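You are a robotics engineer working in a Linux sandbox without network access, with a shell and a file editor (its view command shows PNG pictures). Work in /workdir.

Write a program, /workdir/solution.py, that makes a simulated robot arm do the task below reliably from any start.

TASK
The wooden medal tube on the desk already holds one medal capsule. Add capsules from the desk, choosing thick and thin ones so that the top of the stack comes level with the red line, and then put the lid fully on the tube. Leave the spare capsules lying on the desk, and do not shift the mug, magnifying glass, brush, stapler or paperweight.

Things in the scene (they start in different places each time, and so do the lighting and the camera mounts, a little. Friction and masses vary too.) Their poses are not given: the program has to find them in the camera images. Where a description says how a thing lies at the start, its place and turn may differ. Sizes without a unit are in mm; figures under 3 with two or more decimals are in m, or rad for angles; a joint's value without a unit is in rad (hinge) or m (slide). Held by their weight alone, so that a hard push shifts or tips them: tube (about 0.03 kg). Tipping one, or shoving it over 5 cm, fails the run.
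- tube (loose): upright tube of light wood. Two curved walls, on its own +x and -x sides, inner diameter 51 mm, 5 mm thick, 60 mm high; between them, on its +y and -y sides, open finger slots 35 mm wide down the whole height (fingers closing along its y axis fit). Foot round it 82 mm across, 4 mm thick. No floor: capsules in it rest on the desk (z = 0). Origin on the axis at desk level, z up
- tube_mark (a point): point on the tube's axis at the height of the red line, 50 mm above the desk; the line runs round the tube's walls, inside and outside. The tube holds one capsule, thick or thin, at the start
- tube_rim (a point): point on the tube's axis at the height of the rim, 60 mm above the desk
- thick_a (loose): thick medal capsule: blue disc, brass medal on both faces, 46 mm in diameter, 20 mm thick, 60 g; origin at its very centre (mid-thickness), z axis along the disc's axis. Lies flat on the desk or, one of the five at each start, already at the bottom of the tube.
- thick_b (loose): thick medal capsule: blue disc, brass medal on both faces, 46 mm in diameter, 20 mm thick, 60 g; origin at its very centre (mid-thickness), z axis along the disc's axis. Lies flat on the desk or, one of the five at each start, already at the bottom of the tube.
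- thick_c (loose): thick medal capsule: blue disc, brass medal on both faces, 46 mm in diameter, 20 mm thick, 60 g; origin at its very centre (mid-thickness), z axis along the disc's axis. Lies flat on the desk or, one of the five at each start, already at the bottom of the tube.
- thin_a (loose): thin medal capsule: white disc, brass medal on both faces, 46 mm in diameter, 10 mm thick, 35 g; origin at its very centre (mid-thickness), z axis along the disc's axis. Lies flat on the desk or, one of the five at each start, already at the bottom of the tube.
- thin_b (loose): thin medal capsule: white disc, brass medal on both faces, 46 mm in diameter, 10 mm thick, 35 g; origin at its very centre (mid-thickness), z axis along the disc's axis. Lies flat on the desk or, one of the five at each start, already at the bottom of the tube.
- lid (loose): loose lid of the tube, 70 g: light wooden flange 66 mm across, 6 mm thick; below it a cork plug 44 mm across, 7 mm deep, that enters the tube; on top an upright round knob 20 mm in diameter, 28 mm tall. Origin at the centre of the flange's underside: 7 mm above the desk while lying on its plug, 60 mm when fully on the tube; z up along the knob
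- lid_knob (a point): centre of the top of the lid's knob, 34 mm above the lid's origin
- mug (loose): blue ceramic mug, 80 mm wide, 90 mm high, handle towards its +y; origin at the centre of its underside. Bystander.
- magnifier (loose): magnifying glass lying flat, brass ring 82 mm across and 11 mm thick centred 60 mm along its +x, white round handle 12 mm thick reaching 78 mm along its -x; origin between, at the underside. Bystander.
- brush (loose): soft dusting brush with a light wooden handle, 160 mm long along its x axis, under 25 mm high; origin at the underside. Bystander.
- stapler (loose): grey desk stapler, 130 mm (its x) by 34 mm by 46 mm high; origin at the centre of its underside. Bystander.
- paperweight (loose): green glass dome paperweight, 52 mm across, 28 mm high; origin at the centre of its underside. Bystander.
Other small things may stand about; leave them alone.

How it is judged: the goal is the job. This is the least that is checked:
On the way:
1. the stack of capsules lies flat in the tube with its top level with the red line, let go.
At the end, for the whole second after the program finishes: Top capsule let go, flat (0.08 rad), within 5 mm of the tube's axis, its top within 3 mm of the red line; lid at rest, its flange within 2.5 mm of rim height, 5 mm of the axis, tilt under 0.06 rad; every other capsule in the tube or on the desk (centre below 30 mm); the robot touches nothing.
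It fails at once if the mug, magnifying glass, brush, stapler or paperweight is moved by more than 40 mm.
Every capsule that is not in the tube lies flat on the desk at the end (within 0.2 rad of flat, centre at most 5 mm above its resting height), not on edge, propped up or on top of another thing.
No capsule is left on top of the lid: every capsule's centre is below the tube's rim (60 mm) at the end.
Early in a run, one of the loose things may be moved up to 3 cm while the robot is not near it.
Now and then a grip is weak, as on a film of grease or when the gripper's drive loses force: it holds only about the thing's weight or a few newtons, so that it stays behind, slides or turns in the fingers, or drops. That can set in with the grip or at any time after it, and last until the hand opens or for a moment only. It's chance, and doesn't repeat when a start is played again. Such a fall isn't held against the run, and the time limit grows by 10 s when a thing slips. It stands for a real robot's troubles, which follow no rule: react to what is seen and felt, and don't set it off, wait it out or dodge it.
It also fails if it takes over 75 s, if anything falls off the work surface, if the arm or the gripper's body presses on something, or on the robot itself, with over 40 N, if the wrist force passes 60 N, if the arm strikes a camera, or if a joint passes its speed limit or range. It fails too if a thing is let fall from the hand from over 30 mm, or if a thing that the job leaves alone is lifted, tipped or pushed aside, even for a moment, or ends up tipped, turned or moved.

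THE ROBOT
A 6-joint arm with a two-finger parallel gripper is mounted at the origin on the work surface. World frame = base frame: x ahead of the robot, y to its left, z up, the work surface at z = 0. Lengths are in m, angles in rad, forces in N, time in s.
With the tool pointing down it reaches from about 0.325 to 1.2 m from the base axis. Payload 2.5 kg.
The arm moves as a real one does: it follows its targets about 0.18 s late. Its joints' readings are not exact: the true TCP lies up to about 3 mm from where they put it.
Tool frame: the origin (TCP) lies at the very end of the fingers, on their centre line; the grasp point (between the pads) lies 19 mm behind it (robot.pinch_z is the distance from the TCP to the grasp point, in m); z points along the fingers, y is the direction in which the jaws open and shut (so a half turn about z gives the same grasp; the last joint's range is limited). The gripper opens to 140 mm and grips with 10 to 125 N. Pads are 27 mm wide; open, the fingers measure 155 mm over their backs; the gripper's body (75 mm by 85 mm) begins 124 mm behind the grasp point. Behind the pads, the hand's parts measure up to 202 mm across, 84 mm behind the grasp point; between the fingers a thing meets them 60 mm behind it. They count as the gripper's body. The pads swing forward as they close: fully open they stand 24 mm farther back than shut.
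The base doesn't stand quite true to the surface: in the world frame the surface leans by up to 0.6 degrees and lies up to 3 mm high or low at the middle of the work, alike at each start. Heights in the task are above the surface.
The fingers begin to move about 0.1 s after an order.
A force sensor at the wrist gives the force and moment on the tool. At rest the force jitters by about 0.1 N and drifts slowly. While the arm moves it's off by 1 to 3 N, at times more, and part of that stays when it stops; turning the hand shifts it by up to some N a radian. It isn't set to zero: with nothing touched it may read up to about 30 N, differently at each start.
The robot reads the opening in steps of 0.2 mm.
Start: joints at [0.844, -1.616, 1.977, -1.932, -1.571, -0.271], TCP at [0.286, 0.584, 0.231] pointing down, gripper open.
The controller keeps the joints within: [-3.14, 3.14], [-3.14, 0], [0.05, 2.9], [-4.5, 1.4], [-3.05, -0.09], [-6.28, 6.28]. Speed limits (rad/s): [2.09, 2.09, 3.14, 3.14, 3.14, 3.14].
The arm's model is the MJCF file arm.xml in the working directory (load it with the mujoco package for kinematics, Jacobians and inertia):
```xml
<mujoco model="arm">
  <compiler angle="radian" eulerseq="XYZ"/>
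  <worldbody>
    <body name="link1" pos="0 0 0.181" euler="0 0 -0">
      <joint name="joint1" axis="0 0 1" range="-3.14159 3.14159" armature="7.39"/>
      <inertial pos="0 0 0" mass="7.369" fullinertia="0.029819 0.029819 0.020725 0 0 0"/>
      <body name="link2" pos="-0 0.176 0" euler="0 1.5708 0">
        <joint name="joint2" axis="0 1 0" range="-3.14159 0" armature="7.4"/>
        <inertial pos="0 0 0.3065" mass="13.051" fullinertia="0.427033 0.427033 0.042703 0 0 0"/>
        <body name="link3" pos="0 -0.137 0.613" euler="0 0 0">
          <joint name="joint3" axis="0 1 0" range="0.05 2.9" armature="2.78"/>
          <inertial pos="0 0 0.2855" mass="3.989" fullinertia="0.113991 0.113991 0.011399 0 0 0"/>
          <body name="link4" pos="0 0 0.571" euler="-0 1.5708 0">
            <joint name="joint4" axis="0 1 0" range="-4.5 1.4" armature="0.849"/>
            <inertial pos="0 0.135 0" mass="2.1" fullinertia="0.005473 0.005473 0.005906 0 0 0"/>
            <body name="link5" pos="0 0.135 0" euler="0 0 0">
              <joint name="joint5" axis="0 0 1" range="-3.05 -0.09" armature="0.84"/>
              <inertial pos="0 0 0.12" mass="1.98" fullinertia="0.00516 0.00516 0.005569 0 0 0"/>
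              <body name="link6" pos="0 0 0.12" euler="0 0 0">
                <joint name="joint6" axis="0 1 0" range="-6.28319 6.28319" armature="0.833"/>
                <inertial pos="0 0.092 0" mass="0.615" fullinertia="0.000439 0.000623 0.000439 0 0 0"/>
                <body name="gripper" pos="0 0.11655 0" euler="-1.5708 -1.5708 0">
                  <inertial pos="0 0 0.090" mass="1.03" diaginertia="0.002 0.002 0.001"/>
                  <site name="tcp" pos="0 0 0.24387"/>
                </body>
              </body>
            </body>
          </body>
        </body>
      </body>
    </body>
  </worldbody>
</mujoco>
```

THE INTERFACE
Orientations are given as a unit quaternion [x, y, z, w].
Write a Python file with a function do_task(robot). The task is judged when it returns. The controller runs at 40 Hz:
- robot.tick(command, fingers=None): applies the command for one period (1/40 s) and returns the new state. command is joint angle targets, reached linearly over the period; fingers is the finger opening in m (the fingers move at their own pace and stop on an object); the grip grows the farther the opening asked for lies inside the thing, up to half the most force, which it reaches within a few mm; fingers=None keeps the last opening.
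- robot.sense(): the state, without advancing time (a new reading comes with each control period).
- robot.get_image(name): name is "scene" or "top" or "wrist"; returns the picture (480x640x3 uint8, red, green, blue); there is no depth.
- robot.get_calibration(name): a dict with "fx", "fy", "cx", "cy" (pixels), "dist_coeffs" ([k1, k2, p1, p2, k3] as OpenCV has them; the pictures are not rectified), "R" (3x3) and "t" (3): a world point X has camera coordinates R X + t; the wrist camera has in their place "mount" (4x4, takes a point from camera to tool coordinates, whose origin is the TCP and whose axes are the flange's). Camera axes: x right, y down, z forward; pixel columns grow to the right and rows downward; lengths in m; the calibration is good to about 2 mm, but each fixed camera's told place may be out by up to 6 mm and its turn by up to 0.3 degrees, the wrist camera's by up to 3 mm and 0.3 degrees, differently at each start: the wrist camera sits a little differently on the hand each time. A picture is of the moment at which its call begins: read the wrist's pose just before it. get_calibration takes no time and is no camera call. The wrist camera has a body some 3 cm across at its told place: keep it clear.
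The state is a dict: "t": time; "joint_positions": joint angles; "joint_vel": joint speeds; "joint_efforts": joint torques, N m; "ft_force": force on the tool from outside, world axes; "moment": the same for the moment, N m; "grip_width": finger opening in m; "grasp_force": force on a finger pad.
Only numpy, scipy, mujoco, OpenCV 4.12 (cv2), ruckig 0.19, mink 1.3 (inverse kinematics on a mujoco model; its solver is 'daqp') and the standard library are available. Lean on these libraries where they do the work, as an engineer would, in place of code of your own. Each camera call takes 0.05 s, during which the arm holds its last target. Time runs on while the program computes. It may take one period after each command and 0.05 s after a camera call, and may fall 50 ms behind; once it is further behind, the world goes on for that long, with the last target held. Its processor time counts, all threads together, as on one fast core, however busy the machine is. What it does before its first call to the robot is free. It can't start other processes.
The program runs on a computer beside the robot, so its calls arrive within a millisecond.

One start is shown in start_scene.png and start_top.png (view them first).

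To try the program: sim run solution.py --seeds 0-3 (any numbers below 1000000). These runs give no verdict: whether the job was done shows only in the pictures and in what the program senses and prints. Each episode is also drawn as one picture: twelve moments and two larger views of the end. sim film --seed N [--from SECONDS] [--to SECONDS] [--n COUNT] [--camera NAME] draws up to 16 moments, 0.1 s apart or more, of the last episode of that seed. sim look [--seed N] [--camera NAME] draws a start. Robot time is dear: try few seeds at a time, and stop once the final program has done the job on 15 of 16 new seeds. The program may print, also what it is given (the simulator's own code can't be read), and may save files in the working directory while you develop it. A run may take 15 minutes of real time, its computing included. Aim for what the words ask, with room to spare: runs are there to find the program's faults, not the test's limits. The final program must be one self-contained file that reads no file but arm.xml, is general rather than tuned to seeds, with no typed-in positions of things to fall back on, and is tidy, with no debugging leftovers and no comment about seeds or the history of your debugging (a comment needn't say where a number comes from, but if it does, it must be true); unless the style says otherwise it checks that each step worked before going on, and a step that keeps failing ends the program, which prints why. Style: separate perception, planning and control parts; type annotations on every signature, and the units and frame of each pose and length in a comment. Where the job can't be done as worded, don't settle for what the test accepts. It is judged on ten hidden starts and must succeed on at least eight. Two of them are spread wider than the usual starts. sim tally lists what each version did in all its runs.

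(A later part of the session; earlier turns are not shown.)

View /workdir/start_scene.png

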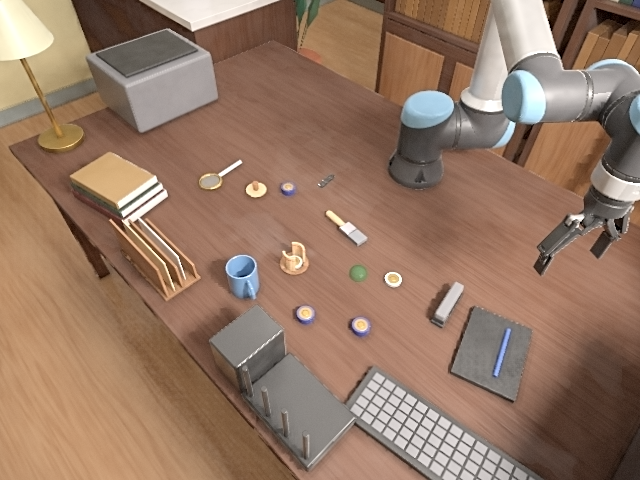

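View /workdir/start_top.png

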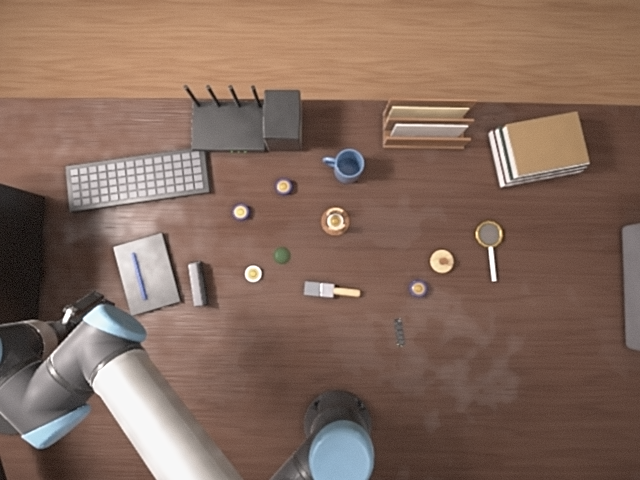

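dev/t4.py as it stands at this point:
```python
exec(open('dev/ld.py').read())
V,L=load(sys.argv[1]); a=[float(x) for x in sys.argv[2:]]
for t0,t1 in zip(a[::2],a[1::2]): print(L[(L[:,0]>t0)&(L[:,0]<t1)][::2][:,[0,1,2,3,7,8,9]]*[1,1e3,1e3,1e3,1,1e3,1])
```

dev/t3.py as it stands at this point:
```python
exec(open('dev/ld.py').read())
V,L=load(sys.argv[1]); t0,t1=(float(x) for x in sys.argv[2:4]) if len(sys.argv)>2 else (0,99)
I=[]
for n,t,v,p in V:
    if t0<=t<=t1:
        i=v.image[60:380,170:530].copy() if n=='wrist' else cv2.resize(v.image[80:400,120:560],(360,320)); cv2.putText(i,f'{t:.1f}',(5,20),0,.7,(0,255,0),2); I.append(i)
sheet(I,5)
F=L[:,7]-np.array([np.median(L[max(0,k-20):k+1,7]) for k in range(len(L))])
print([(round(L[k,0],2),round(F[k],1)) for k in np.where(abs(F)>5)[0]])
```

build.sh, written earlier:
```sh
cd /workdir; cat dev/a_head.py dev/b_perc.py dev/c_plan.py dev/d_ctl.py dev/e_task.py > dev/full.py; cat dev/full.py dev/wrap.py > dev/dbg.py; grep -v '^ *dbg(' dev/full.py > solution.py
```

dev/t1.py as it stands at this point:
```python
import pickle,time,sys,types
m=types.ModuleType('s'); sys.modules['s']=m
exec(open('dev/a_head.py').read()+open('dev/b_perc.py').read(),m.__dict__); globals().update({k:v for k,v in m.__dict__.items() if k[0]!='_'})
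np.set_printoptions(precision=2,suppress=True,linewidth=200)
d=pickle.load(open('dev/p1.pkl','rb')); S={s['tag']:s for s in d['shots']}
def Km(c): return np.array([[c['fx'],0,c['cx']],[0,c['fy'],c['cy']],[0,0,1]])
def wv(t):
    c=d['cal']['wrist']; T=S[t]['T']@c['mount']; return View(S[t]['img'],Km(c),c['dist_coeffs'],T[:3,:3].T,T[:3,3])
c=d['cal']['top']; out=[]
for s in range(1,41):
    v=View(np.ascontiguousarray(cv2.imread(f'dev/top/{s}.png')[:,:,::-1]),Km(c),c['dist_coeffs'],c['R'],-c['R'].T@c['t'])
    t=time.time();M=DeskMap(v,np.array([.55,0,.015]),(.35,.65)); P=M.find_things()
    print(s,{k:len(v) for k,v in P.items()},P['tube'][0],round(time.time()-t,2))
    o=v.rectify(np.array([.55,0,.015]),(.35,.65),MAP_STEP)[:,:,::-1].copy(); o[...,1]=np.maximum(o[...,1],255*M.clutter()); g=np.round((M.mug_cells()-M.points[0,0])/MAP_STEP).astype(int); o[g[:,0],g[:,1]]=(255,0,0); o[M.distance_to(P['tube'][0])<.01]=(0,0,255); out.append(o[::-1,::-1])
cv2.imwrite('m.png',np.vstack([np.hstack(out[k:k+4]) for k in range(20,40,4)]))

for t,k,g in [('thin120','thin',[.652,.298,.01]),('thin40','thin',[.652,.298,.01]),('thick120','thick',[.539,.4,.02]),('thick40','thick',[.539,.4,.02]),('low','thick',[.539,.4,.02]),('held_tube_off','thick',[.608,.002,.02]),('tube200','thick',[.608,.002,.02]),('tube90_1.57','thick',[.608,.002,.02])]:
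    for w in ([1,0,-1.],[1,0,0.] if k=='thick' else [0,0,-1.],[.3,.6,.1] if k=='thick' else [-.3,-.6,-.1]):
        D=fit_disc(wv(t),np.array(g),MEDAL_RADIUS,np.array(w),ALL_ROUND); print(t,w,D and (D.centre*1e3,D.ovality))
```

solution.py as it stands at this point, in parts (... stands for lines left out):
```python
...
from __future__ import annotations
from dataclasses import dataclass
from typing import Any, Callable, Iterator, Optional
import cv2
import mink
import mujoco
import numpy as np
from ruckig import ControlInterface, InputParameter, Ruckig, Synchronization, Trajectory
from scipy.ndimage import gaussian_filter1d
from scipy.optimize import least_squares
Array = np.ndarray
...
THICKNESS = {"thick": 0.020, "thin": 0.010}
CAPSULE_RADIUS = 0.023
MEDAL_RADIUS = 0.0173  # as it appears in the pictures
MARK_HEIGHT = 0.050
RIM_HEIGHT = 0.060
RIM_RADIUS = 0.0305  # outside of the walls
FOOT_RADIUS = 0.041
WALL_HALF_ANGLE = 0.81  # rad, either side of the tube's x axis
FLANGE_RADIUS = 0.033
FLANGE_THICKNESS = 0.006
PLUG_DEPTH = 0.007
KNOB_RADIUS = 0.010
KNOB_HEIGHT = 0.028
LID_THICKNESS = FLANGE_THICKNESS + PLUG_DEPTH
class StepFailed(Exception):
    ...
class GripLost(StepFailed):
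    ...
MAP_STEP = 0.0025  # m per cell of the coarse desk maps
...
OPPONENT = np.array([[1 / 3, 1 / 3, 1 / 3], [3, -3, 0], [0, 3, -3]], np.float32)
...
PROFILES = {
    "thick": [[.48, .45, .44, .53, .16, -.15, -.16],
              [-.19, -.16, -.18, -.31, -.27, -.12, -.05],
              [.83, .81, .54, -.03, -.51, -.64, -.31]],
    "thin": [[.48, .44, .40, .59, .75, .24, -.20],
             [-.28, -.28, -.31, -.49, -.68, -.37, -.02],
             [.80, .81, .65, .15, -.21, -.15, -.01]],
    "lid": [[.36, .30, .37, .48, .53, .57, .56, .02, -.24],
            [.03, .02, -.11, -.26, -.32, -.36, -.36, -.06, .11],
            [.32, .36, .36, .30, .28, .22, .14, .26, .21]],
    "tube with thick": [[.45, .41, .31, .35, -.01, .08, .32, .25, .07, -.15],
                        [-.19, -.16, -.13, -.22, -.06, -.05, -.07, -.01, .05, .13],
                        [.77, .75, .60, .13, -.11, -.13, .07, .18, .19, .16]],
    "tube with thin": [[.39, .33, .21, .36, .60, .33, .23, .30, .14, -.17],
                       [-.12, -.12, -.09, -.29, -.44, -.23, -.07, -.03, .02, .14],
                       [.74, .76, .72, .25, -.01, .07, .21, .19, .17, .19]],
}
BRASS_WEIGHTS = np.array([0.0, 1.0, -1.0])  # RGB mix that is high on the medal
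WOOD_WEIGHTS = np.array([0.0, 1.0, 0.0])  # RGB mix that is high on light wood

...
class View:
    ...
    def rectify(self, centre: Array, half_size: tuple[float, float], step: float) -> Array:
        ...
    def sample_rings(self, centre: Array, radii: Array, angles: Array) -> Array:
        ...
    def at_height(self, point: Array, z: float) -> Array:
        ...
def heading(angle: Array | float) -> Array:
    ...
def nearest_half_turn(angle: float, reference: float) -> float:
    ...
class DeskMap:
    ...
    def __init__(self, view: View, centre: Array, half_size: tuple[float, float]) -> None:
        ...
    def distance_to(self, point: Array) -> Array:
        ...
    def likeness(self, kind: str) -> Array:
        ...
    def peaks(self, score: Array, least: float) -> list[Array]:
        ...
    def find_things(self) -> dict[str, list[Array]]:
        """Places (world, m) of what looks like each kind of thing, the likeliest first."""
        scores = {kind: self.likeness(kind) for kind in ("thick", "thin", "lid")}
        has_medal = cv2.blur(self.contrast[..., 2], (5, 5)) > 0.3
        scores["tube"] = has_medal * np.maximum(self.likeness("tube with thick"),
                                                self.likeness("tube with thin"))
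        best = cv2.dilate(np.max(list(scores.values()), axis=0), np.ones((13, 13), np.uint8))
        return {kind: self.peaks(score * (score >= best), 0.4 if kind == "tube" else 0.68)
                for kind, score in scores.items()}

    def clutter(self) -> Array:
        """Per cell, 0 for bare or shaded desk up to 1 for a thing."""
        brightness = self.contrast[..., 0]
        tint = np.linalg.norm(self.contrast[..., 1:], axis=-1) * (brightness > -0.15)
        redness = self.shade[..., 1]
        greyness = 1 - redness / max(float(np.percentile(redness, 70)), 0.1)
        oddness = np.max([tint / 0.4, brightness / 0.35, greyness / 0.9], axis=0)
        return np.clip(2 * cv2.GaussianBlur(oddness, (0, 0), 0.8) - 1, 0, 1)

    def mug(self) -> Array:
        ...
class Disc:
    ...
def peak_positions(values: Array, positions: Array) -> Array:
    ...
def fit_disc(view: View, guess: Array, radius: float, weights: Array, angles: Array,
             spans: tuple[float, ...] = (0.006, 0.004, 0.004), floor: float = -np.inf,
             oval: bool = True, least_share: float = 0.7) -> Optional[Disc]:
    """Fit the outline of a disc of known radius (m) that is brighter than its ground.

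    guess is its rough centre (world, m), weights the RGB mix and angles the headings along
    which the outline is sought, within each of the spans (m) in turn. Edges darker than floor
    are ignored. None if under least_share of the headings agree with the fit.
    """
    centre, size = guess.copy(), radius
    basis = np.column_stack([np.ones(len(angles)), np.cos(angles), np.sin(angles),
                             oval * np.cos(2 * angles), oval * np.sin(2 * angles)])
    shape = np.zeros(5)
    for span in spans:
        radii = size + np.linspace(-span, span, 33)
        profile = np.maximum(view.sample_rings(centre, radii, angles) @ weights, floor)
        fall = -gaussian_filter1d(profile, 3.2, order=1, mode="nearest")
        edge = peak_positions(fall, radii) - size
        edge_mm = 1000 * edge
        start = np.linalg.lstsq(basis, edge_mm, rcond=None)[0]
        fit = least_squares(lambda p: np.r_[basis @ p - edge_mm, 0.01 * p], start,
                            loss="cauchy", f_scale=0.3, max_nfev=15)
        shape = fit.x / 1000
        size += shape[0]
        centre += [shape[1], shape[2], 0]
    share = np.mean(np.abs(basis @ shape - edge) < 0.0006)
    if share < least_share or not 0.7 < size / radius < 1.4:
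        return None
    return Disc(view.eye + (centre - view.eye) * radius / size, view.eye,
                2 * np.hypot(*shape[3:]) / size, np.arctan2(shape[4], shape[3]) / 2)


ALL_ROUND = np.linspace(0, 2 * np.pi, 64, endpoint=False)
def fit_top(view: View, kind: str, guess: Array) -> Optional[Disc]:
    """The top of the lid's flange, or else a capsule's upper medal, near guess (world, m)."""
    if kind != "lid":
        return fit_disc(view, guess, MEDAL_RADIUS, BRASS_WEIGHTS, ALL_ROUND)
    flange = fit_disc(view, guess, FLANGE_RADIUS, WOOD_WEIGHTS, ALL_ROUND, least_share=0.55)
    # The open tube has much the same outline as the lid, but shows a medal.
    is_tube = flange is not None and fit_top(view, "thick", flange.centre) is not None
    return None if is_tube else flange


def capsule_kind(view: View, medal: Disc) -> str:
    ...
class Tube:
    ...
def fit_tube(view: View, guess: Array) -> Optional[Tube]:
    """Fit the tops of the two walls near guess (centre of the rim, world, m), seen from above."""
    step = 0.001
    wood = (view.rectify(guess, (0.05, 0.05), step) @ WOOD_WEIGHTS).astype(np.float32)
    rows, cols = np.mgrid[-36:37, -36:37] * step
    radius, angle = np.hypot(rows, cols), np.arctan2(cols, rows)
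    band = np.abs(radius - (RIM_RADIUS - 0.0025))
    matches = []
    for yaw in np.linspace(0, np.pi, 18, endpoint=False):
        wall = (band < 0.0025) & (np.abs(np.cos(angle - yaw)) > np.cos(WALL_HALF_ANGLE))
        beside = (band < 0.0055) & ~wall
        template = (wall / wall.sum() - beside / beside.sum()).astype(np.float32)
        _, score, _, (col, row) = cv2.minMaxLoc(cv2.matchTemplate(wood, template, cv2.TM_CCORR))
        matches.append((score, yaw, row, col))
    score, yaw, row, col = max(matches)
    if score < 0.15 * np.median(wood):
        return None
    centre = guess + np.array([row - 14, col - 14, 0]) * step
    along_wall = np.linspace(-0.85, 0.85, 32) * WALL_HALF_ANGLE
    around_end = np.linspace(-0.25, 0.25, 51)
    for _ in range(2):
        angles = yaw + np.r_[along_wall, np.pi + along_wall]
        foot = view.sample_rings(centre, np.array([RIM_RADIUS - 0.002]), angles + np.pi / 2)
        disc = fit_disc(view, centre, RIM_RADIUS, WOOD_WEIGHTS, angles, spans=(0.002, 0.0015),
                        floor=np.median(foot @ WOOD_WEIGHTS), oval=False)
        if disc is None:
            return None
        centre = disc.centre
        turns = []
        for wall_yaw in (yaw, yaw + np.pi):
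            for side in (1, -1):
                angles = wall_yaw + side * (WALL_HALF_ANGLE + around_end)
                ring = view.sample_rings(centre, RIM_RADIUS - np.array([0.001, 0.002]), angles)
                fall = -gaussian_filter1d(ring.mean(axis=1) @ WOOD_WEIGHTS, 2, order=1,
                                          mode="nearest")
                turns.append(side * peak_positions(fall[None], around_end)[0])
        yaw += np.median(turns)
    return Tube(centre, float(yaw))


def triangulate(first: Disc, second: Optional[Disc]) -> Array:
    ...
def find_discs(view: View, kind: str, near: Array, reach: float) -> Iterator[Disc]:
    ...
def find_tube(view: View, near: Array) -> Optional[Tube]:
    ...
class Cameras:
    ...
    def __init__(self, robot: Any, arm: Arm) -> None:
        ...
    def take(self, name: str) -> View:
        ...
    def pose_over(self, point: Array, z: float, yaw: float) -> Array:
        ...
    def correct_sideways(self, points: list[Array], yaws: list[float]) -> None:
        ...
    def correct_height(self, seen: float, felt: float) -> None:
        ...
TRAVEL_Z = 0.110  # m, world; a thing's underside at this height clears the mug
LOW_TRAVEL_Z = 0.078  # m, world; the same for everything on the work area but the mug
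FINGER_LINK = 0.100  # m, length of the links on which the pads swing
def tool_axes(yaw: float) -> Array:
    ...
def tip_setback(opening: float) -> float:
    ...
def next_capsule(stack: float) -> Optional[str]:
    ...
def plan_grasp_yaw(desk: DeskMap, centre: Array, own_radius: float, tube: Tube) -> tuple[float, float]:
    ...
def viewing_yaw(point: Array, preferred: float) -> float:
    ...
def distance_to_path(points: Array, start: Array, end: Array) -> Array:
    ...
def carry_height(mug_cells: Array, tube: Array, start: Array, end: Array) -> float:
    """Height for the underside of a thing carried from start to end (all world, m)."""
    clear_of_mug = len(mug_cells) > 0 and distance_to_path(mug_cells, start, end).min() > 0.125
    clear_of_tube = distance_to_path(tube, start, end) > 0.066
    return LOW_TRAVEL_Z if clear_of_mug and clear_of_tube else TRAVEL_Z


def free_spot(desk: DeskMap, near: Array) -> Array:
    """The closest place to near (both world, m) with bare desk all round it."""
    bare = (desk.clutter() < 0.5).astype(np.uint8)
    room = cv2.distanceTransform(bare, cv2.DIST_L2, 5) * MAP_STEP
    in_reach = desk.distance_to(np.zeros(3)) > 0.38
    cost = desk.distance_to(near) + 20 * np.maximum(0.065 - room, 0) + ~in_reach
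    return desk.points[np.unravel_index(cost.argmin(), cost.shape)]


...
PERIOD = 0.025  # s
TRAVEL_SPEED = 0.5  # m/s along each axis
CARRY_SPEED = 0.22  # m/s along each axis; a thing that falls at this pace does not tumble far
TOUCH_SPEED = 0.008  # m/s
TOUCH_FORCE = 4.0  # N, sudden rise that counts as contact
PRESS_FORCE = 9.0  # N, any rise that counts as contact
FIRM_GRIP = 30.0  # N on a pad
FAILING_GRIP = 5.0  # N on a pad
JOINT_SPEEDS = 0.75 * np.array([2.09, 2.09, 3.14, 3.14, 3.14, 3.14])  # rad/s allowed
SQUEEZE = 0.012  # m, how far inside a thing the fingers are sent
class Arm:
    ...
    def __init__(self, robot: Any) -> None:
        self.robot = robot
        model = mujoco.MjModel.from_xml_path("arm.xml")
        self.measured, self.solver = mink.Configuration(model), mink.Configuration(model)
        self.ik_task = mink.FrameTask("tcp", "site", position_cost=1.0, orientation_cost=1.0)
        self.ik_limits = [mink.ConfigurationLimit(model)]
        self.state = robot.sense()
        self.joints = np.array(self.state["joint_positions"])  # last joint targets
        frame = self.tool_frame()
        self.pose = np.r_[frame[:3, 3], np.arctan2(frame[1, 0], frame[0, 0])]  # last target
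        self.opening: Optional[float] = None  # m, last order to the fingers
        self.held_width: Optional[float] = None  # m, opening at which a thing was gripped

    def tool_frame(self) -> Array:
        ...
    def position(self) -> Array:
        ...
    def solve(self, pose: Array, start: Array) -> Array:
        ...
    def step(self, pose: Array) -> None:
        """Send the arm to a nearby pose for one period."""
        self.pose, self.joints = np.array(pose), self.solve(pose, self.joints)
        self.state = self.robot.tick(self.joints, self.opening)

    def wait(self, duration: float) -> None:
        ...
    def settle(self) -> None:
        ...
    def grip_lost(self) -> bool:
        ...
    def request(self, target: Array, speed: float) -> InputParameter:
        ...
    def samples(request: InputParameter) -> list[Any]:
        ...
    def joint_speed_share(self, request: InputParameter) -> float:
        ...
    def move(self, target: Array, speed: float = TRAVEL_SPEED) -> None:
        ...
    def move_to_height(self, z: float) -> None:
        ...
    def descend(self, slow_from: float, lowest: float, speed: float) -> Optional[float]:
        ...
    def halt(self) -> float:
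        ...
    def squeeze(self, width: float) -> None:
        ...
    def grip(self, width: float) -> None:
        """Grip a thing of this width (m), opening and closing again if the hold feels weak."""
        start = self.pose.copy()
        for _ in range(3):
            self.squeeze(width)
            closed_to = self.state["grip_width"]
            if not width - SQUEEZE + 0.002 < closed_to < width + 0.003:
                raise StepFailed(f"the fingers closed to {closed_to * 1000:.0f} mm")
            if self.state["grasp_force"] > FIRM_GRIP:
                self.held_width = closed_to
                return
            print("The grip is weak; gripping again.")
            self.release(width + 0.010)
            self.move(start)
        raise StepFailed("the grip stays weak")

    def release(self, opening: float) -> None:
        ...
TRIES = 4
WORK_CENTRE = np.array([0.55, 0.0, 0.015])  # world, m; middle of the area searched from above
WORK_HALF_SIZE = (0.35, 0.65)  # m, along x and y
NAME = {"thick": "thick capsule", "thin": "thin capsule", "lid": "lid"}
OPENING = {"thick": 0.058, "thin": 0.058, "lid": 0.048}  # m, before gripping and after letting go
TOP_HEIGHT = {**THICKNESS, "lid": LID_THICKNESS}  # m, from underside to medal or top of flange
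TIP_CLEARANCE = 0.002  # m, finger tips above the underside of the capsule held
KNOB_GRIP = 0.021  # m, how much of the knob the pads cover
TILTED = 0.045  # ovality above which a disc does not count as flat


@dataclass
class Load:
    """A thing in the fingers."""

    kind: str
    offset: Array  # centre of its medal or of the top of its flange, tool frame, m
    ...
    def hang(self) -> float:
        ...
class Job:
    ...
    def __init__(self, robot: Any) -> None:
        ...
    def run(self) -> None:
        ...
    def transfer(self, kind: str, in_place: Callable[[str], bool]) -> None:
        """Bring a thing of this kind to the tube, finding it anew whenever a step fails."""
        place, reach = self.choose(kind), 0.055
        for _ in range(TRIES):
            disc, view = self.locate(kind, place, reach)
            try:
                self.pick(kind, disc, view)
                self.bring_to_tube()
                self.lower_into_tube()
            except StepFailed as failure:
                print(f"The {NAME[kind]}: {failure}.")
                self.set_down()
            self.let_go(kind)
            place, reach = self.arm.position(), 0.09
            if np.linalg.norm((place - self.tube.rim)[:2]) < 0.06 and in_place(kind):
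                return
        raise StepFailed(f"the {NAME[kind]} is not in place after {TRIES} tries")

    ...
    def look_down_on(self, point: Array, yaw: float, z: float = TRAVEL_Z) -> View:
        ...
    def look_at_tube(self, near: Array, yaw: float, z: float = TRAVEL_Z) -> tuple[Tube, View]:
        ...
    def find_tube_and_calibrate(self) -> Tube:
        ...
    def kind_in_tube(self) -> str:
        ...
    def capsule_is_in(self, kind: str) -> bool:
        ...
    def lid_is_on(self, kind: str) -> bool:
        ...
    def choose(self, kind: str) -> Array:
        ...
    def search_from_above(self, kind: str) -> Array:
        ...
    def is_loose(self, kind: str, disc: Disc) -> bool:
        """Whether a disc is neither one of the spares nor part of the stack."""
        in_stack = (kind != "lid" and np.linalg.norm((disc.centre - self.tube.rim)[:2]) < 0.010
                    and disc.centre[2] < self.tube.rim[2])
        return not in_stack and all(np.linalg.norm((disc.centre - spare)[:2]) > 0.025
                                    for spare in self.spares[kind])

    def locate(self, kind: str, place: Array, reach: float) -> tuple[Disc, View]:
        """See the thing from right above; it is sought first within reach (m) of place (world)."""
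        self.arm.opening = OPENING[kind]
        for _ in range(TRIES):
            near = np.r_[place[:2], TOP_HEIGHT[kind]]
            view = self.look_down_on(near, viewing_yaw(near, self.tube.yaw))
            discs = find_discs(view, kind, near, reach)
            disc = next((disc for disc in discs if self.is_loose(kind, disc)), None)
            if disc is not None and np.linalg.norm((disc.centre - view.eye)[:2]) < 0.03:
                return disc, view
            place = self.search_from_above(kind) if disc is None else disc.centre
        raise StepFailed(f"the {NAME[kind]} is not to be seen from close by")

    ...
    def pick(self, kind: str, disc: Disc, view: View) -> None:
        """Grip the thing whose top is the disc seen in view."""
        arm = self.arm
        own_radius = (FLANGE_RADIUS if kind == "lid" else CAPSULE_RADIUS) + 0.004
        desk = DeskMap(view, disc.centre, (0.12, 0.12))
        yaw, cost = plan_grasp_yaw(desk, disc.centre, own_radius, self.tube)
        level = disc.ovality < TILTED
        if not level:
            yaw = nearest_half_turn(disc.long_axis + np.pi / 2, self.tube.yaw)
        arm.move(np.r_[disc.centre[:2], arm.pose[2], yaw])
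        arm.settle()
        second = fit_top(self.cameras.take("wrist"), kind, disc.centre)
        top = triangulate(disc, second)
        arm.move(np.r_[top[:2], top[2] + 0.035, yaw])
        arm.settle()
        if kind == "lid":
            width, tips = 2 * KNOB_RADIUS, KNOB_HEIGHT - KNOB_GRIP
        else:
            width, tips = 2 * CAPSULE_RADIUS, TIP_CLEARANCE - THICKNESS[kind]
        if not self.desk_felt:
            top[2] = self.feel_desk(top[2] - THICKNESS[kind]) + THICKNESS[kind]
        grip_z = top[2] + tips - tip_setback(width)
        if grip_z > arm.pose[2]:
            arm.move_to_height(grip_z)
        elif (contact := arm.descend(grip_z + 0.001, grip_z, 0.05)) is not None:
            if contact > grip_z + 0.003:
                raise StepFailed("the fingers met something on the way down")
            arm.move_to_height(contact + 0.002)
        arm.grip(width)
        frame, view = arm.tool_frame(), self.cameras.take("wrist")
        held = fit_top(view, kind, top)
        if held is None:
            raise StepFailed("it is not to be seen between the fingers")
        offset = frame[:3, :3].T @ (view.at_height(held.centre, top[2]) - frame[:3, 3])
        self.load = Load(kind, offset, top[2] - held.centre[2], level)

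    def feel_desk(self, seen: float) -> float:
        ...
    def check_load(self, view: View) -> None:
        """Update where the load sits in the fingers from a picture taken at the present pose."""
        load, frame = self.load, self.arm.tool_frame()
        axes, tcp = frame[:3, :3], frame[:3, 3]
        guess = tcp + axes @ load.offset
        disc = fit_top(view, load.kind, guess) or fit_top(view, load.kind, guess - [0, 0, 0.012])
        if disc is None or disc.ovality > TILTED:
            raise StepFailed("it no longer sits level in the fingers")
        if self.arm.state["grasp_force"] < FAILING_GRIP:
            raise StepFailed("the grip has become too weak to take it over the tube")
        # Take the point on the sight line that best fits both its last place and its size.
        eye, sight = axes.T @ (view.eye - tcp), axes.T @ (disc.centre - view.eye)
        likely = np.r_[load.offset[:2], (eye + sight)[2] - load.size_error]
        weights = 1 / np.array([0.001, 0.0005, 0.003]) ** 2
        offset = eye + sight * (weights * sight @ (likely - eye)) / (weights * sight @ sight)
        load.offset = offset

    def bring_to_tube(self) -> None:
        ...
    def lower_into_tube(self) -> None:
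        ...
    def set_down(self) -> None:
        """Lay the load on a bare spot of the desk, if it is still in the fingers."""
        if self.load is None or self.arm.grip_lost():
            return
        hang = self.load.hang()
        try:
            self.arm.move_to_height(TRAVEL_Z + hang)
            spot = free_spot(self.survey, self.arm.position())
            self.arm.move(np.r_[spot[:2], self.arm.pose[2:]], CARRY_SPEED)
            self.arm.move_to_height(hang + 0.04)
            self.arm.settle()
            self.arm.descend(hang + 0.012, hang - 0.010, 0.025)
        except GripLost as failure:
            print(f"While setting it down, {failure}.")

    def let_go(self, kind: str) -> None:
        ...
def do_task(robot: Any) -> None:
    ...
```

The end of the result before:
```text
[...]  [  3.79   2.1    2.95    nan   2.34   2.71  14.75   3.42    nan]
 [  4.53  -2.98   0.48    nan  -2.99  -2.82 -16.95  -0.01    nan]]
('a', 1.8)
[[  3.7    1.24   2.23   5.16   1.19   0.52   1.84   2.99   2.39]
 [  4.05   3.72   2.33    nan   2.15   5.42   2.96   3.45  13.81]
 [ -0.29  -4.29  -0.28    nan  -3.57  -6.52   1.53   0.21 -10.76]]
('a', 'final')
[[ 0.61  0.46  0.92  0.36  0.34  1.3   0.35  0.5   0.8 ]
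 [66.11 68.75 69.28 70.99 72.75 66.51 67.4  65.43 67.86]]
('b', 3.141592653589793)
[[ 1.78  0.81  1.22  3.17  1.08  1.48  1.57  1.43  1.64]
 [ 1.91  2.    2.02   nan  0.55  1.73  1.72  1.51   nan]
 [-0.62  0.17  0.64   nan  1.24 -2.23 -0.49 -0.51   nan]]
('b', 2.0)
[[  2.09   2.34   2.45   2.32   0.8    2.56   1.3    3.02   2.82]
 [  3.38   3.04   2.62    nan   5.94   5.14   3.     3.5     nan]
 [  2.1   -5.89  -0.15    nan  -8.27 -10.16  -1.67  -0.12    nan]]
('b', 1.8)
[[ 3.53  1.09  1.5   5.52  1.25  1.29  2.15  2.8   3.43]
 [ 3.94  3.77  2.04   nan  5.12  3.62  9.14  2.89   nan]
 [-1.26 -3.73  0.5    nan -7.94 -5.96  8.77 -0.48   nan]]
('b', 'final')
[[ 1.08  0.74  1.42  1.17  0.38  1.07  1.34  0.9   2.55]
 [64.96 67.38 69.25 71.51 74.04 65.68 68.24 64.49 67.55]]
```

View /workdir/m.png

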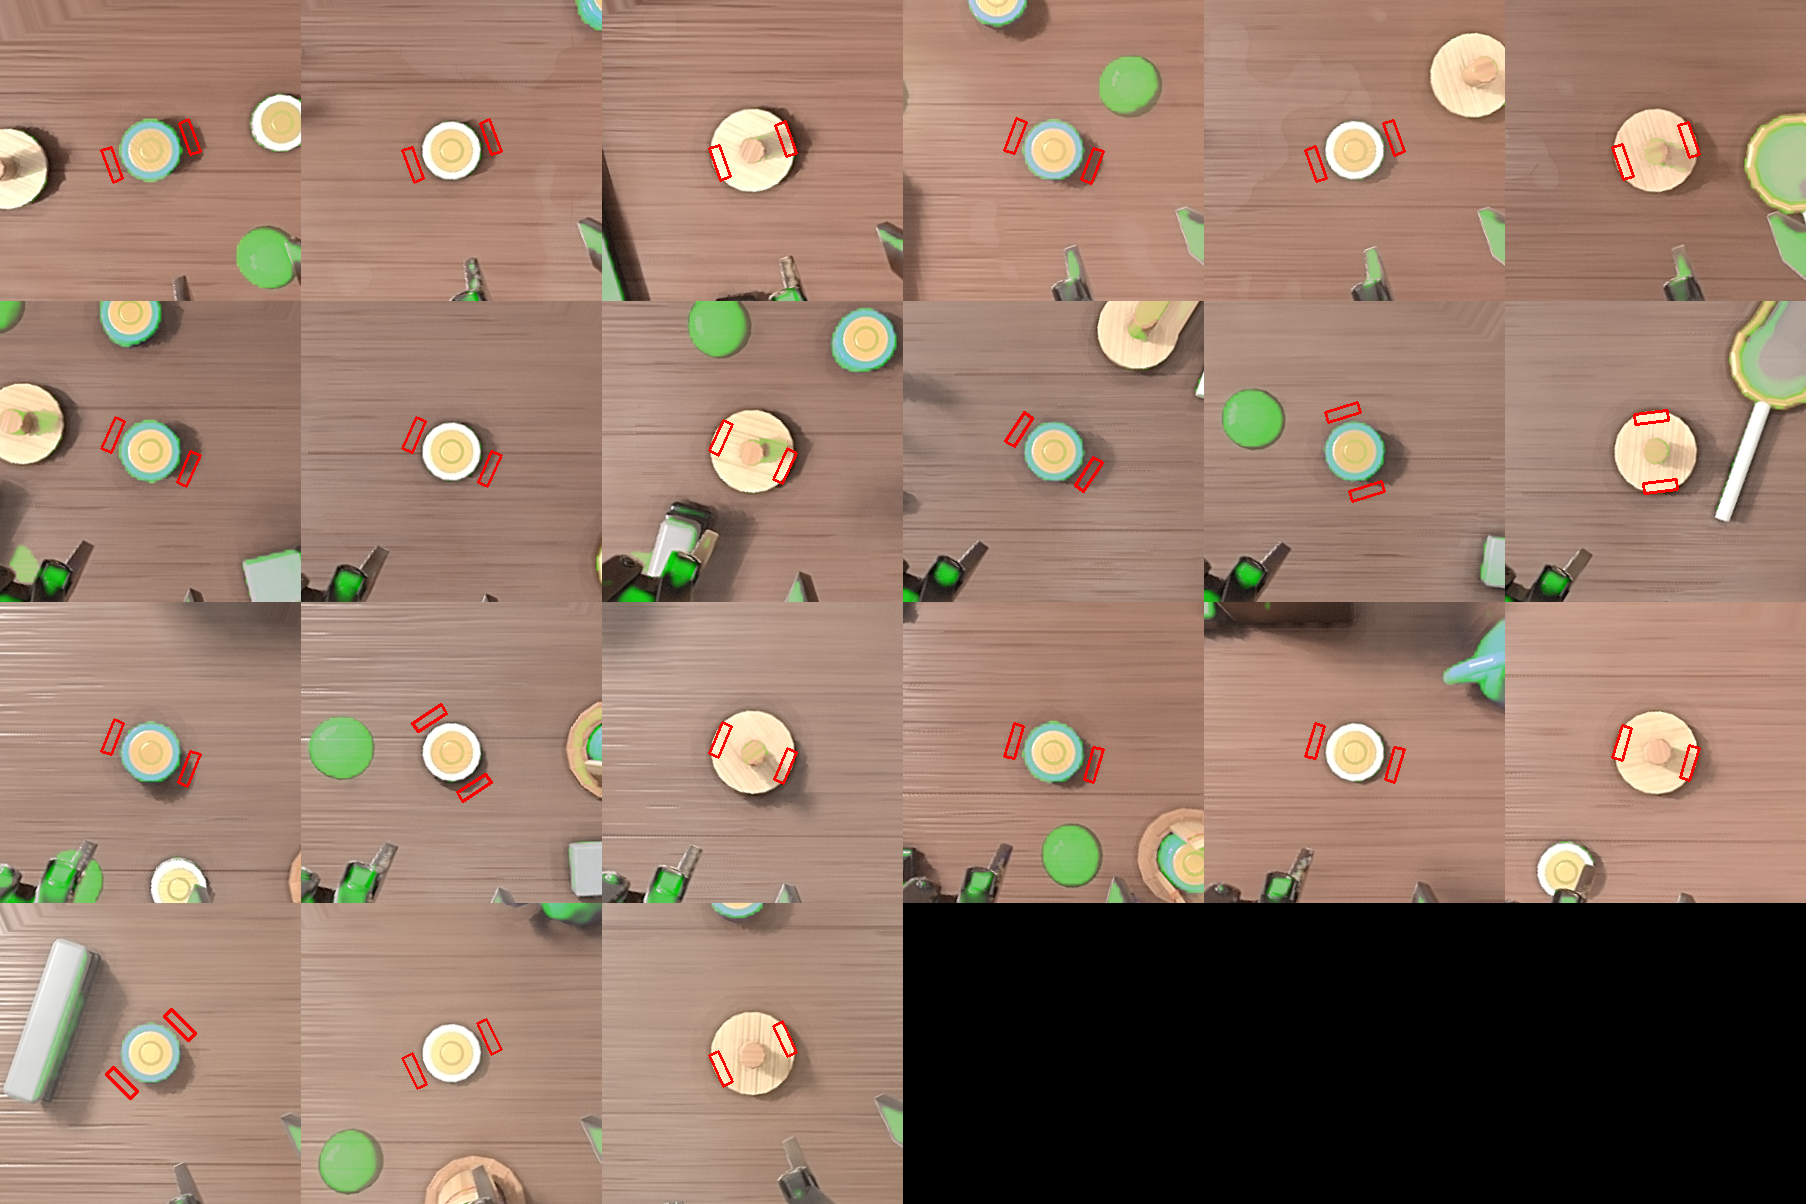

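```bash
cd /workdir; python - <<'E'
exec(open('dev/ed.py').read())
rep('b_perc','''        return np.clip(2 * cv2.GaussianBlur(oddness, (0, 0), 0.8) - 1, 0, 1)
''','''        dark = 0.3 * np.clip(-brightness / 0.7 - 1, 0, 1)  # a black thing or a deep shadow
        return np.clip(2 * cv2.GaussianBlur(oddness, (0, 0), 0.8) - 1, dark, 1)
''')
rep('e_task','''        if disc is None or disc.ovality > TILTED:
            raise StepFailed("it no longer''','''        if disc is None or disc.ovality > TILTED_IN_HAND:
            raise StepFailed("it no longer''')
rep('e_task','does not count as flat\n','does not count as flat\nTILTED_IN_HAND = 0.07  # the same in the fingers, where it is seen at a slant and partly hidden\n')
E
sh dev/build.sh
(cat dev/dbg.py dev/drop.py; echo 'PLANS=[(0,0.085,0.13)]') > dev/drop1.py
(cat dev/dbg.py dev/drop.py; cat <<'E'
PLANS=[(0,0,0.05)]
_cl=Job.check_load; _once=[]
def _c(self,v):
    _cl(self,v)
    if not _once: _once.append(1); raise StepFailed('FORCED')
Job.check_load=_c
E
) > dev/drop2.py
(cat dev/dbg.py dev/drop.py; echo 'PLANS=[(0.065,0.05,0)]') > dev/drop3.py
for a in "1 6" "2 15" "3 16"; do set -- $a; sim run dev/drop$1.py --seeds $2 | grep -v -E '\] (tube|cal|grip)'; done
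```

```text
seed 6: ran (62.32 s, 0.39 s of it while the program computed)
  peaks (forces smoothed over 0.04 s; joint_speed as a share of its limit): {'wrist_N': 16.22, 'joint_speed': 0.59}
  printed:
    [7.2] pick thick [ 531.73 -149.85   22.81] [ 531.74 -150.05   22.76] [ 531.42 -149.91   21.5 ] oval 0.007 0.007 yaw -0.155 0.0
    [10.6] touch -1.523
    [13.6] load [ 0.16  0.16 -0.2 ] 0.007 0.002 61.707
    [16.6] seat -0.392
    [18.9] stack [0.2  0.33 0.12] [ 0.23  0.12 -0.06] 0.011 True
    [21.5] pick thin [510.28 288.5    9.54] [510.28 288.47   9.86] [510.04 288.46   8.52] oval 0.008 0.006 yaw -0.154 1.144
    [26.5] INDUCED DROP ('thin', 0.04) 0.084
    The thin capsule: it no longer sits level in the fingers.
    [30.3] pick thin [489.61  17.54  10.  ] [489.74  17.23  11.14] [490.27  17.78  13.  ] oval 0.006 0.015 yaw 0.017 9.563
    [34.9] load [-0.04  0.05  0.07] 0.391 0.002 61.668
    [37.4] seat -0.373
    [39.6] stack [ 0.27 -0.2   0.13] [ 0.29 -0.28  1.03] 0.008 True
    [42.7] pick lid [ 609.92 -293.16   13.98] [ 609.91 -293.16   14.62] [ 610.04 -292.91   15.16] oval 0.004 0.011 yaw 0.806 2.365
    [47.2] INDUCED DROP ('lid', 0.05) 0.129
    The lid: it slipped out of the fingers.
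    [51.9] pick lid [473.7  -80.45  12.55] [473.74 -80.7   11.9 ] [473.37 -80.51  11.15] oval 0.007 0.01 yaw -0.153 0.091
    [56.5] load [-0.18  0.03  0.31] 0.924 0.008 60.951
    [58.8] seat -1.772
    [61.0] lid [0.42 0.03 0.87] 0.001
    Done: the stack is level with the line and the lid is on.
    key 1788 t 61.0167
seed 6 drawn, picture: /workdir/pics/film_20_6.png
1 run
seed 15: stopped at 75.00 s: out of time (75.0 s, 0.33 s of it while the program computed)
  peaks (forces smoothed over 0.04 s; joint_speed as a share of its limit): {'wrist_N': 19.86, 'joint_speed': 0.63}
  printed:
    [8.0] pick thick [433.37 275.72  19.01] [433.44 275.91  20.84] [433.52 275.68  19.69] oval 0.004 0.004 yaw -0.542 1.923
    [11.4] touch -1.15
    [15.1] load [-0.11 -0.13  0.01] -0.098 0.005 61.691
    The thick capsule: FORCED.
    [24.2] pick thick [ 450.12 -125.13   20.93] [ 450.21 -125.19   22.33] [ 450.2  -125.02   21.51] oval 0.007 0.006 yaw 0.679 5.017
    [29.6] load [ 0.05 -0.05 -0.3 ] -0.648 0.007 61.69
    [32.7] seat 0.021
    [35.0] stack [0.13 0.22 0.31] [ 0.05 -0.07  0.27] 0.011 True
    [37.3] pick thin [ 649.17 -229.66   13.38] [ 649.09 -230.07    8.23] [ 648.25 -229.41    9.27] oval 0.008 0.014 yaw -0.545 0.0
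    [42.7] load [0.17 0.06 0.03] -0.252 0.002 61.662
    [45.3] seat -0.725
    [47.5] stack [ 0.13  0.24 -0.07] [ 0.05 -0.07 -2.33] 0.01 True
    [50.0] pick lid [ 452.52 -314.42   14.19] [ 452.37 -314.85   13.29] [ 452.38 -314.38   13.56] oval 0.007 0.011 yaw -0.544 0.0
    The lid: it no longer sits level in the fingers.
    [64.4] pick lid [ 449.93 -125.26   12.56] [ 450.   -125.32   11.96] [ 449.92 -125.27   12.52] oval 0.005 0.005 yaw 0.591 4.592
    [69.4] load [ 0.11  0.09 -0.41] -0.411 0.027 60.944
    [69.8] INDUCED DROP ('lid', 0.05) 0.048
    The lid: it slipped out of the fingers on the way down.
    [74.4] pick lid [511.65 -63.74  71.  ] [511.36 -63.95  61.41] [512.04 -63.77  72.38] oval 0.062 0.033 yaw -0.369 52.373
seed 15 drawn, picture: /workdir/pics/film_21_15.png
1 run
seed 16: ran (61.18 s, 0.28 s of it while the program computed)
  peaks (forces smoothed over 0.04 s; joint_speed as a share of its limit): {'wrist_N': 15.24, 'joint_speed': 0.59}
  printed:
    [7.5] pick thick [ 532.9  -293.66   22.73] [ 532.93 -294.2    25.87] [ 533.63 -293.57   25.69] oval 0.011 0.008 yaw -0.182 0.055
    [10.8] touch -0.292
    [13.8] load [ 0.11  0.15 -0.21] 0.083 0.007 61.702
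    [14.1] INDUCED DROP ('thick', 0.02) 0.064
    [15.1] seat 48.636
    The thick capsule: it caught on the rim.
    [22.3] pick thick [ 621.4  -199.56   21.64] [ 621.31 -199.56   25.53] [ 621.54 -198.52   25.88] oval 0.012 0.006 yaw 1.128 3.359
    The grip is weak; gripping again.
    [28.7] load [ 0.02  0.07 -0.11] 0.11 0.011 61.687
    [32.0] seat -1.937
    [34.3] stack [0.67 0.02 0.17] [ 0.71 -0.34  2.38] 0.006 True
    [37.2] pick thin [379.87 310.76   8.76] [379.92 310.81   4.02] [378.83 310.62   4.31] oval 0.006 0.01 yaw -0.179 0.099
    [43.5] load [-0.27 -0.17  0.29] 0.453 0.003 61.662
    [44.0] INDUCED DROP ('thin', 0.04) 0.046
    The thin capsule: it slipped out of the fingers on the way down.
    [46.7] stack [2.43 0.62 0.15] [ 2.51  0.25 -3.03] 0.013 True
    [49.2] pick lid [ 616.71 -370.31   15.8 ] [ 616.77 -370.74   15.97] [ 616.75 -370.3    15.97] oval 0.008 0.012 yaw -0.172 0.0
    The grip is weak; gripping again.
    [55.3] load [ 0.2   0.1  -0.03] -0.249 0.018 60.948
    [57.7] seat -2.628
    [59.9] lid [ 0.63 -0.28  1.96] 0.005
    Done: the stack is level with the line and the lid is on.
    key 5616 t 59.875
seed 16 drawn, picture: /workdir/pics/film_22_16.png
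1 run
```

```bash
cd /workdir; ls -t dev/rec | head -3; sim film --seed 15 --from 52 --to 75 --n 16 --camera wrist; python dev/t4.py 5616 14 15.4;  python dev/t3.py 5616 13 24 | sed 's/np.float64//g' | cut -c1-600
```

```text
5616.pkl
1788.pkl
1990.pkl
picture: /workdir/pics/part_1_15.png
[[  14.03  593.22 -114.41   77.44    3.87   42.23   61.7 ]
 [  14.07  605.93 -112.71   76.62    4.72   42.23   61.7 ]
 [  14.12  618.56 -111.02   75.8     4.42   42.23   61.7 ]
 [  14.18  629.61 -109.55   75.08    4.06   42.23   61.7 ]
 [  14.22  637.62 -108.47   74.57    4.96   46.35    0.54]
 [  14.28  641.96 -107.89   74.29    4.9    49.85    0.  ]
 [  14.32  643.47 -107.69   74.19    4.98   50.06    0.  ]
 [  14.38  643.65 -107.67   74.18   20.22   41.41   52.86]
 [  14.43  643.65 -107.67   74.18   11.89   40.58   61.21]
 [  14.47  643.65 -107.67   74.18   11.6    40.58   61.19]
 [  14.53  643.65 -107.67   74.18   11.38   40.58   61.17]
 [  14.57  643.65 -107.67   74.18    6.22   40.58   61.47]
 [  14.62  643.65 -107.67   74.18    6.73   40.58   61.49]
 [  14.68  643.65 -107.67   74.18    6.77   40.58   61.5 ]
 [  14.72  643.65 -107.67   74.18    6.57   40.58   61.51]
 [  14.78  643.65 -107.67   74.14    6.43   40.58   61.51]
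 [  14.82  643.65 -107.67   73.37    6.67   40.58   61.52]
 [  14.88  643.65 -107.67   71.69    7.79   40.58   61.56]
 [  14.93  643.65 -107.67   69.94   10.4    40.58   61.78]
 [  14.97  643.65 -107.67   68.19   14.89   40.58   62.11]
 [  15.03  643.65 -107.67   76.81   19.76   40.58   62.45]
 [  15.07  643.65 -107.67   73.11   16.06   40.58   62.14]
 [  15.12  643.65 -107.67   73.36   12.64   40.58   61.9 ]
 [  15.18  643.65 -107.67   75.11   11.01   40.58   61.83]
 [  15.22  643.65 -107.67   79.71    7.7    40.58   61.62]
 [  15.28  643.65 -107.67   86.77    3.43   40.38   61.65]
 [  15.32  643.65 -107.67   94.82    2.87   40.38   61.66]
 [  15.38  643.65 -107.67  102.34    3.71   40.38   61.66]]
[((10.68), (10.9)), ((10.7), (17.2)), ((10.72), (16.5)), ((10.75), (9.4)), ((14.38), (15.7)), ((14.4), (7.6)), ((14.42), (7.2)), ((14.45), (6.9)), ((14.48), (6.9)), ((14.5), (6.5)), ((14.52), (6.4)), ((14.55), (6.1)), ((14.95), (5.6)), ((14.98), (8.0)), ((15.0), (10.3)), ((15.02), (12.9)), ((15.05), (11.9)), ((15.08), (9.2)), ((15.1), (6.8)), ((15.25), (-5.3)), ((15.28), (-7.0)), ((15.3), (-7.3)), ((15.32), (-7.5)), ((15.35), (-7.1)), ((15.38), (-6.7)), ((15.4), (-6.6)), ((15.42), (-5.7)), ((15.45), (-5.6)), ((18.27), (7.4)), ((18.3), (10.5)), ((18.32), (13.4)), ((18.35), (12.0)), ((18.38), (6
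```

View /workdir/pics/part_1_15.png

View /workdir/m.png

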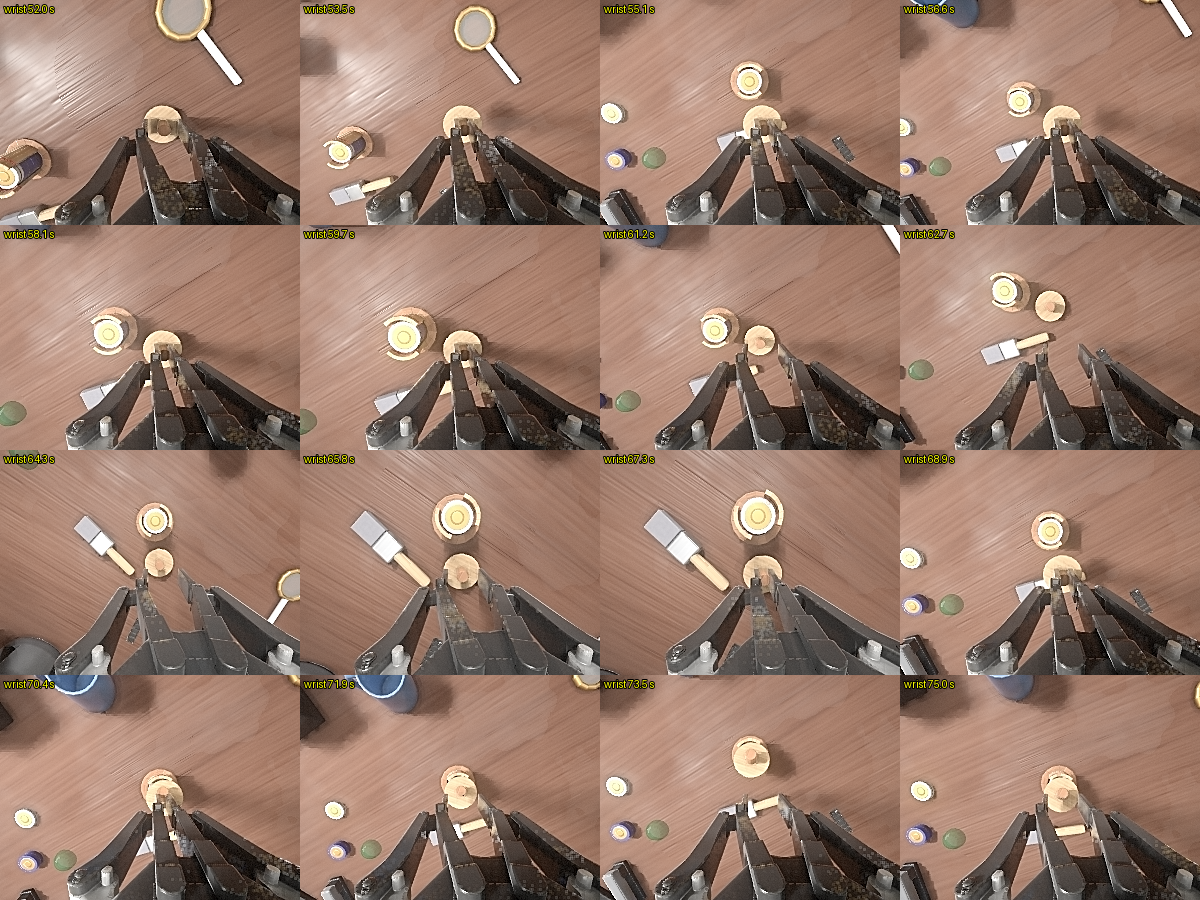

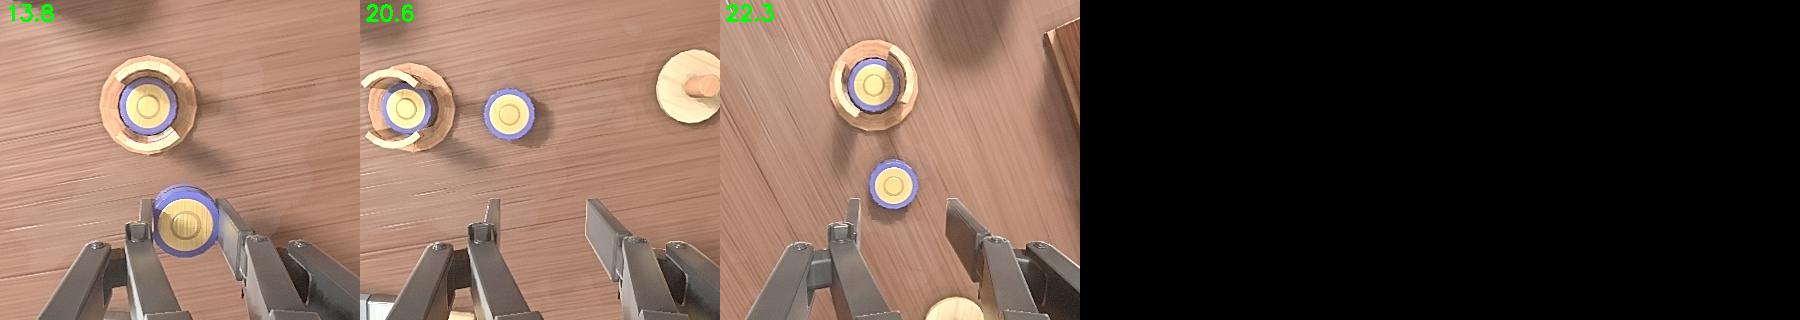

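```bash
cd /workdir; python - <<'E'
exec(open('dev/ed.py').read())
rep('b_perc','least_share=0.55','least_share=0.45')
rep('b_perc','''        start = np.linalg.lstsq(basis, edge_mm, rcond=None)[0]
        fit = least_squares(lambda p: np.r_[basis @ p - edge_mm, 0.01 * p], start,
                            loss="cauchy", f_scale=0.3, max_nfev=15)
        shape = fit.x / 1000
''','''        fits = [least_squares(lambda p: np.r_[basis @ p - edge_mm, 0.01 * p], start,
                              loss="cauchy", f_scale=0.3, max_nfev=15)
                for start in (np.zeros(5), np.linalg.lstsq(basis, edge_mm, rcond=None)[0])]
        shape = min(fits, key=lambda fit: fit.cost).x / 1000
''')
span('c_plan','def free_spot',None,'''def free_spot(desk: DeskMap, tube: Tube, near: Array) -> Array:
    """The closest place to near (both world, m) with room for the hand on the bare desk."""
    bare = (desk.clutter() < 0.5) & (desk.distance_to(tube.rim) > FOOT_RADIUS)
    room = cv2.distanceTransform(bare.astype(np.uint8), cv2.DIST_L2, 5) * MAP_STEP
    in_reach = desk.distance_to(np.zeros(3)) > 0.38
    cost = desk.distance_to(near) + 20 * np.maximum(0.085 - room, 0) + ~in_reach
    return desk.points[np.unravel_index(cost.argmin(), cost.shape)]


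''')
rep('e_task','free_spot(self.survey, self','free_spot(self.survey, self.tube, self')
rep('d_ctl','''was gripped
''','''was gripped
        self.grip_faltered = False  # whether the grip has been weak since then
''')
rep('d_ctl','''self.joints, self.opening)
''','''self.joints, self.opening)
        self.grip_faltered |= bool(self.state["grasp_force"] < FIRM_GRIP)
''')
rep('d_ctl','self.held_width = closed_to','self.held_width, self.grip_faltered = closed_to, False')
rep('e_task','''        if held is None:
            raise StepFailed("it is not to be seen between the fingers")
        offset = frame[:3, :3].T @ (view.at_height(held.centre, top[2]) - frame[:3, 3])
        dbg("grip", arm.state["grip_width"], arm.state["grasp_force"], offset * 1e3, (top[2] - held.centre[2]) * 1e3, held.ovality)
        self.load = Load(kind, offset, top[2] - held.centre[2], level)
''','''        seen = top if held is None else held.centre
        offset = frame[:3, :3].T @ (view.at_height(seen, top[2]) - frame[:3, 3])
        dbg("grip", arm.state["grip_width"], arm.state["grasp_force"], offset * 1e3, (top[2] - seen[2]) * 1e3, held and held.ovality)
        self.load = Load(kind, offset, top[2] - seen[2], level)
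''')
rep('e_task','''            raise StepFailed("it no longer sits level in the fingers")
''','''            if self.arm.grip_faltered:
                raise StepFailed("it no longer sits level in the fingers")
            dbg("load unseen")
            return  # Its outline is unclear, but the grip has been firm throughout.
''')
span('e_task','        place, reach = self.choose(kind), 0.055','            try:','''        place, lost = self.choose(kind), False
        for _ in range(TRIES):
            disc, view = self.locate(kind, place, lost)
''')
rep('e_task','place, reach = self.arm.position(), 0.09','place, lost = self.arm.position(), True')
rep('e_task','''place: Array, reach: float) -> tuple[Disc, View]:
        """See the thing from right above; it is sought first within reach (m) of place (world)."""
''','''place: Array, lost: bool) -> tuple[Disc, View]:
        """See a thing expected near place (world, m) from right above.

        A lost thing must be found again; for one not yet handled, a spare will do.
        """
''')
rep('e_task','find_discs(view, kind, near, reach)','find_discs(view, kind, near, 0.09 if lost else 0.055)')
rep('e_task','''            if disc is not None and np.linalg.norm((disc.centre - view.eye)[:2]) < 0.03:
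                return disc, view
            place = self.search_from_above(kind) if disc is None else disc.centre
''','''            if disc is None:
                place = self.search_from_above(kind) if lost else self.choose(kind)
            elif np.linalg.norm((disc.centre - view.eye)[:2]) < 0.03:
                return disc, view
            else:
                place = disc.centre
''')
E
sh dev/build.sh; for s in $(seq 41 110); do p=$(sim look --seed $s --camera top | awk '{print $2}'); mv $p dev/top/$s.png; done
cat > dev/t9.py <<'E'
exec(open('dev/ld.py').read())
v0=load('1788')[0][0][2]; out=[];R=[]
for s in range(1,111):
    v=View(np.ascontiguousarray(cv2.imread(f'dev/top/{s}.png')[:,:,::-1]),v0.matrix,v0.distortion,v0.rotation,v0.eye)
    M=DeskMap(v,WORK_CENTRE,WORK_HALF_SIZE); P=M.find_things(); S={k:cv2.dilate(M.likeness(k),np.ones((5,5))) for k in PROFILES}
    at=lambda k,p:S[k].ravel()[M.distance_to(p).argmin()]
    n={k:len(x) for k,x in P.items()}
    if n['thick']+n['thin']!=4 or n['lid']!=1 or n['tube']!=1: print(s,n,P); out.append(v.image); continue
    R.append([min(at('thick',p) for p in P['thick']),min(at('thick',p)-at('thin',p) for p in P['thick']),min(at('thin',p) for p in P['thin']),at('lid',P['lid'][0]),at('lid',P['lid'][0])-at('tube with thin',P['lid'][0]),max(at('tube with thin',P['tube'][0]),at('tube with thick',P['tube'][0]))-max(at(k,P['tube'][0]) for k in ('thin','thick','lid')),M.mug().sum()])
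    if 0: pass
R=np.array(R); print(np.sort(R,0)[:4])
if out: sheet(out,2)
E
python dev/t9.py
```

```text
103 {'thick': 3, 'thin': 1, 'lid': 1, 'tube': 2} {'thick': [array([ 0.53, -0.16,  0.01]), array([0.46, 0.19, 0.01]), array([0.54, 0.27, 0.01])], 'thin': [array([ 0.68, -0.21,  0.01])], 'lid': [array([0.43, 0.41, 0.01])], 'tube': [array([0.59, 0.07, 0.01]), array([ 0.9 , -0.14,  0.01])]}
[[   0.8     0.04    0.86    0.78    0.16    0.05 1167.  ]
 [   0.8     0.1     0.88    0.8     0.16    0.06 1216.  ]
 [   0.81    0.12    0.88    0.81    0.16    0.07 1267.  ]
 [   0.82    0.12    0.89    0.83    0.16    0.08 1304.  ]]
```

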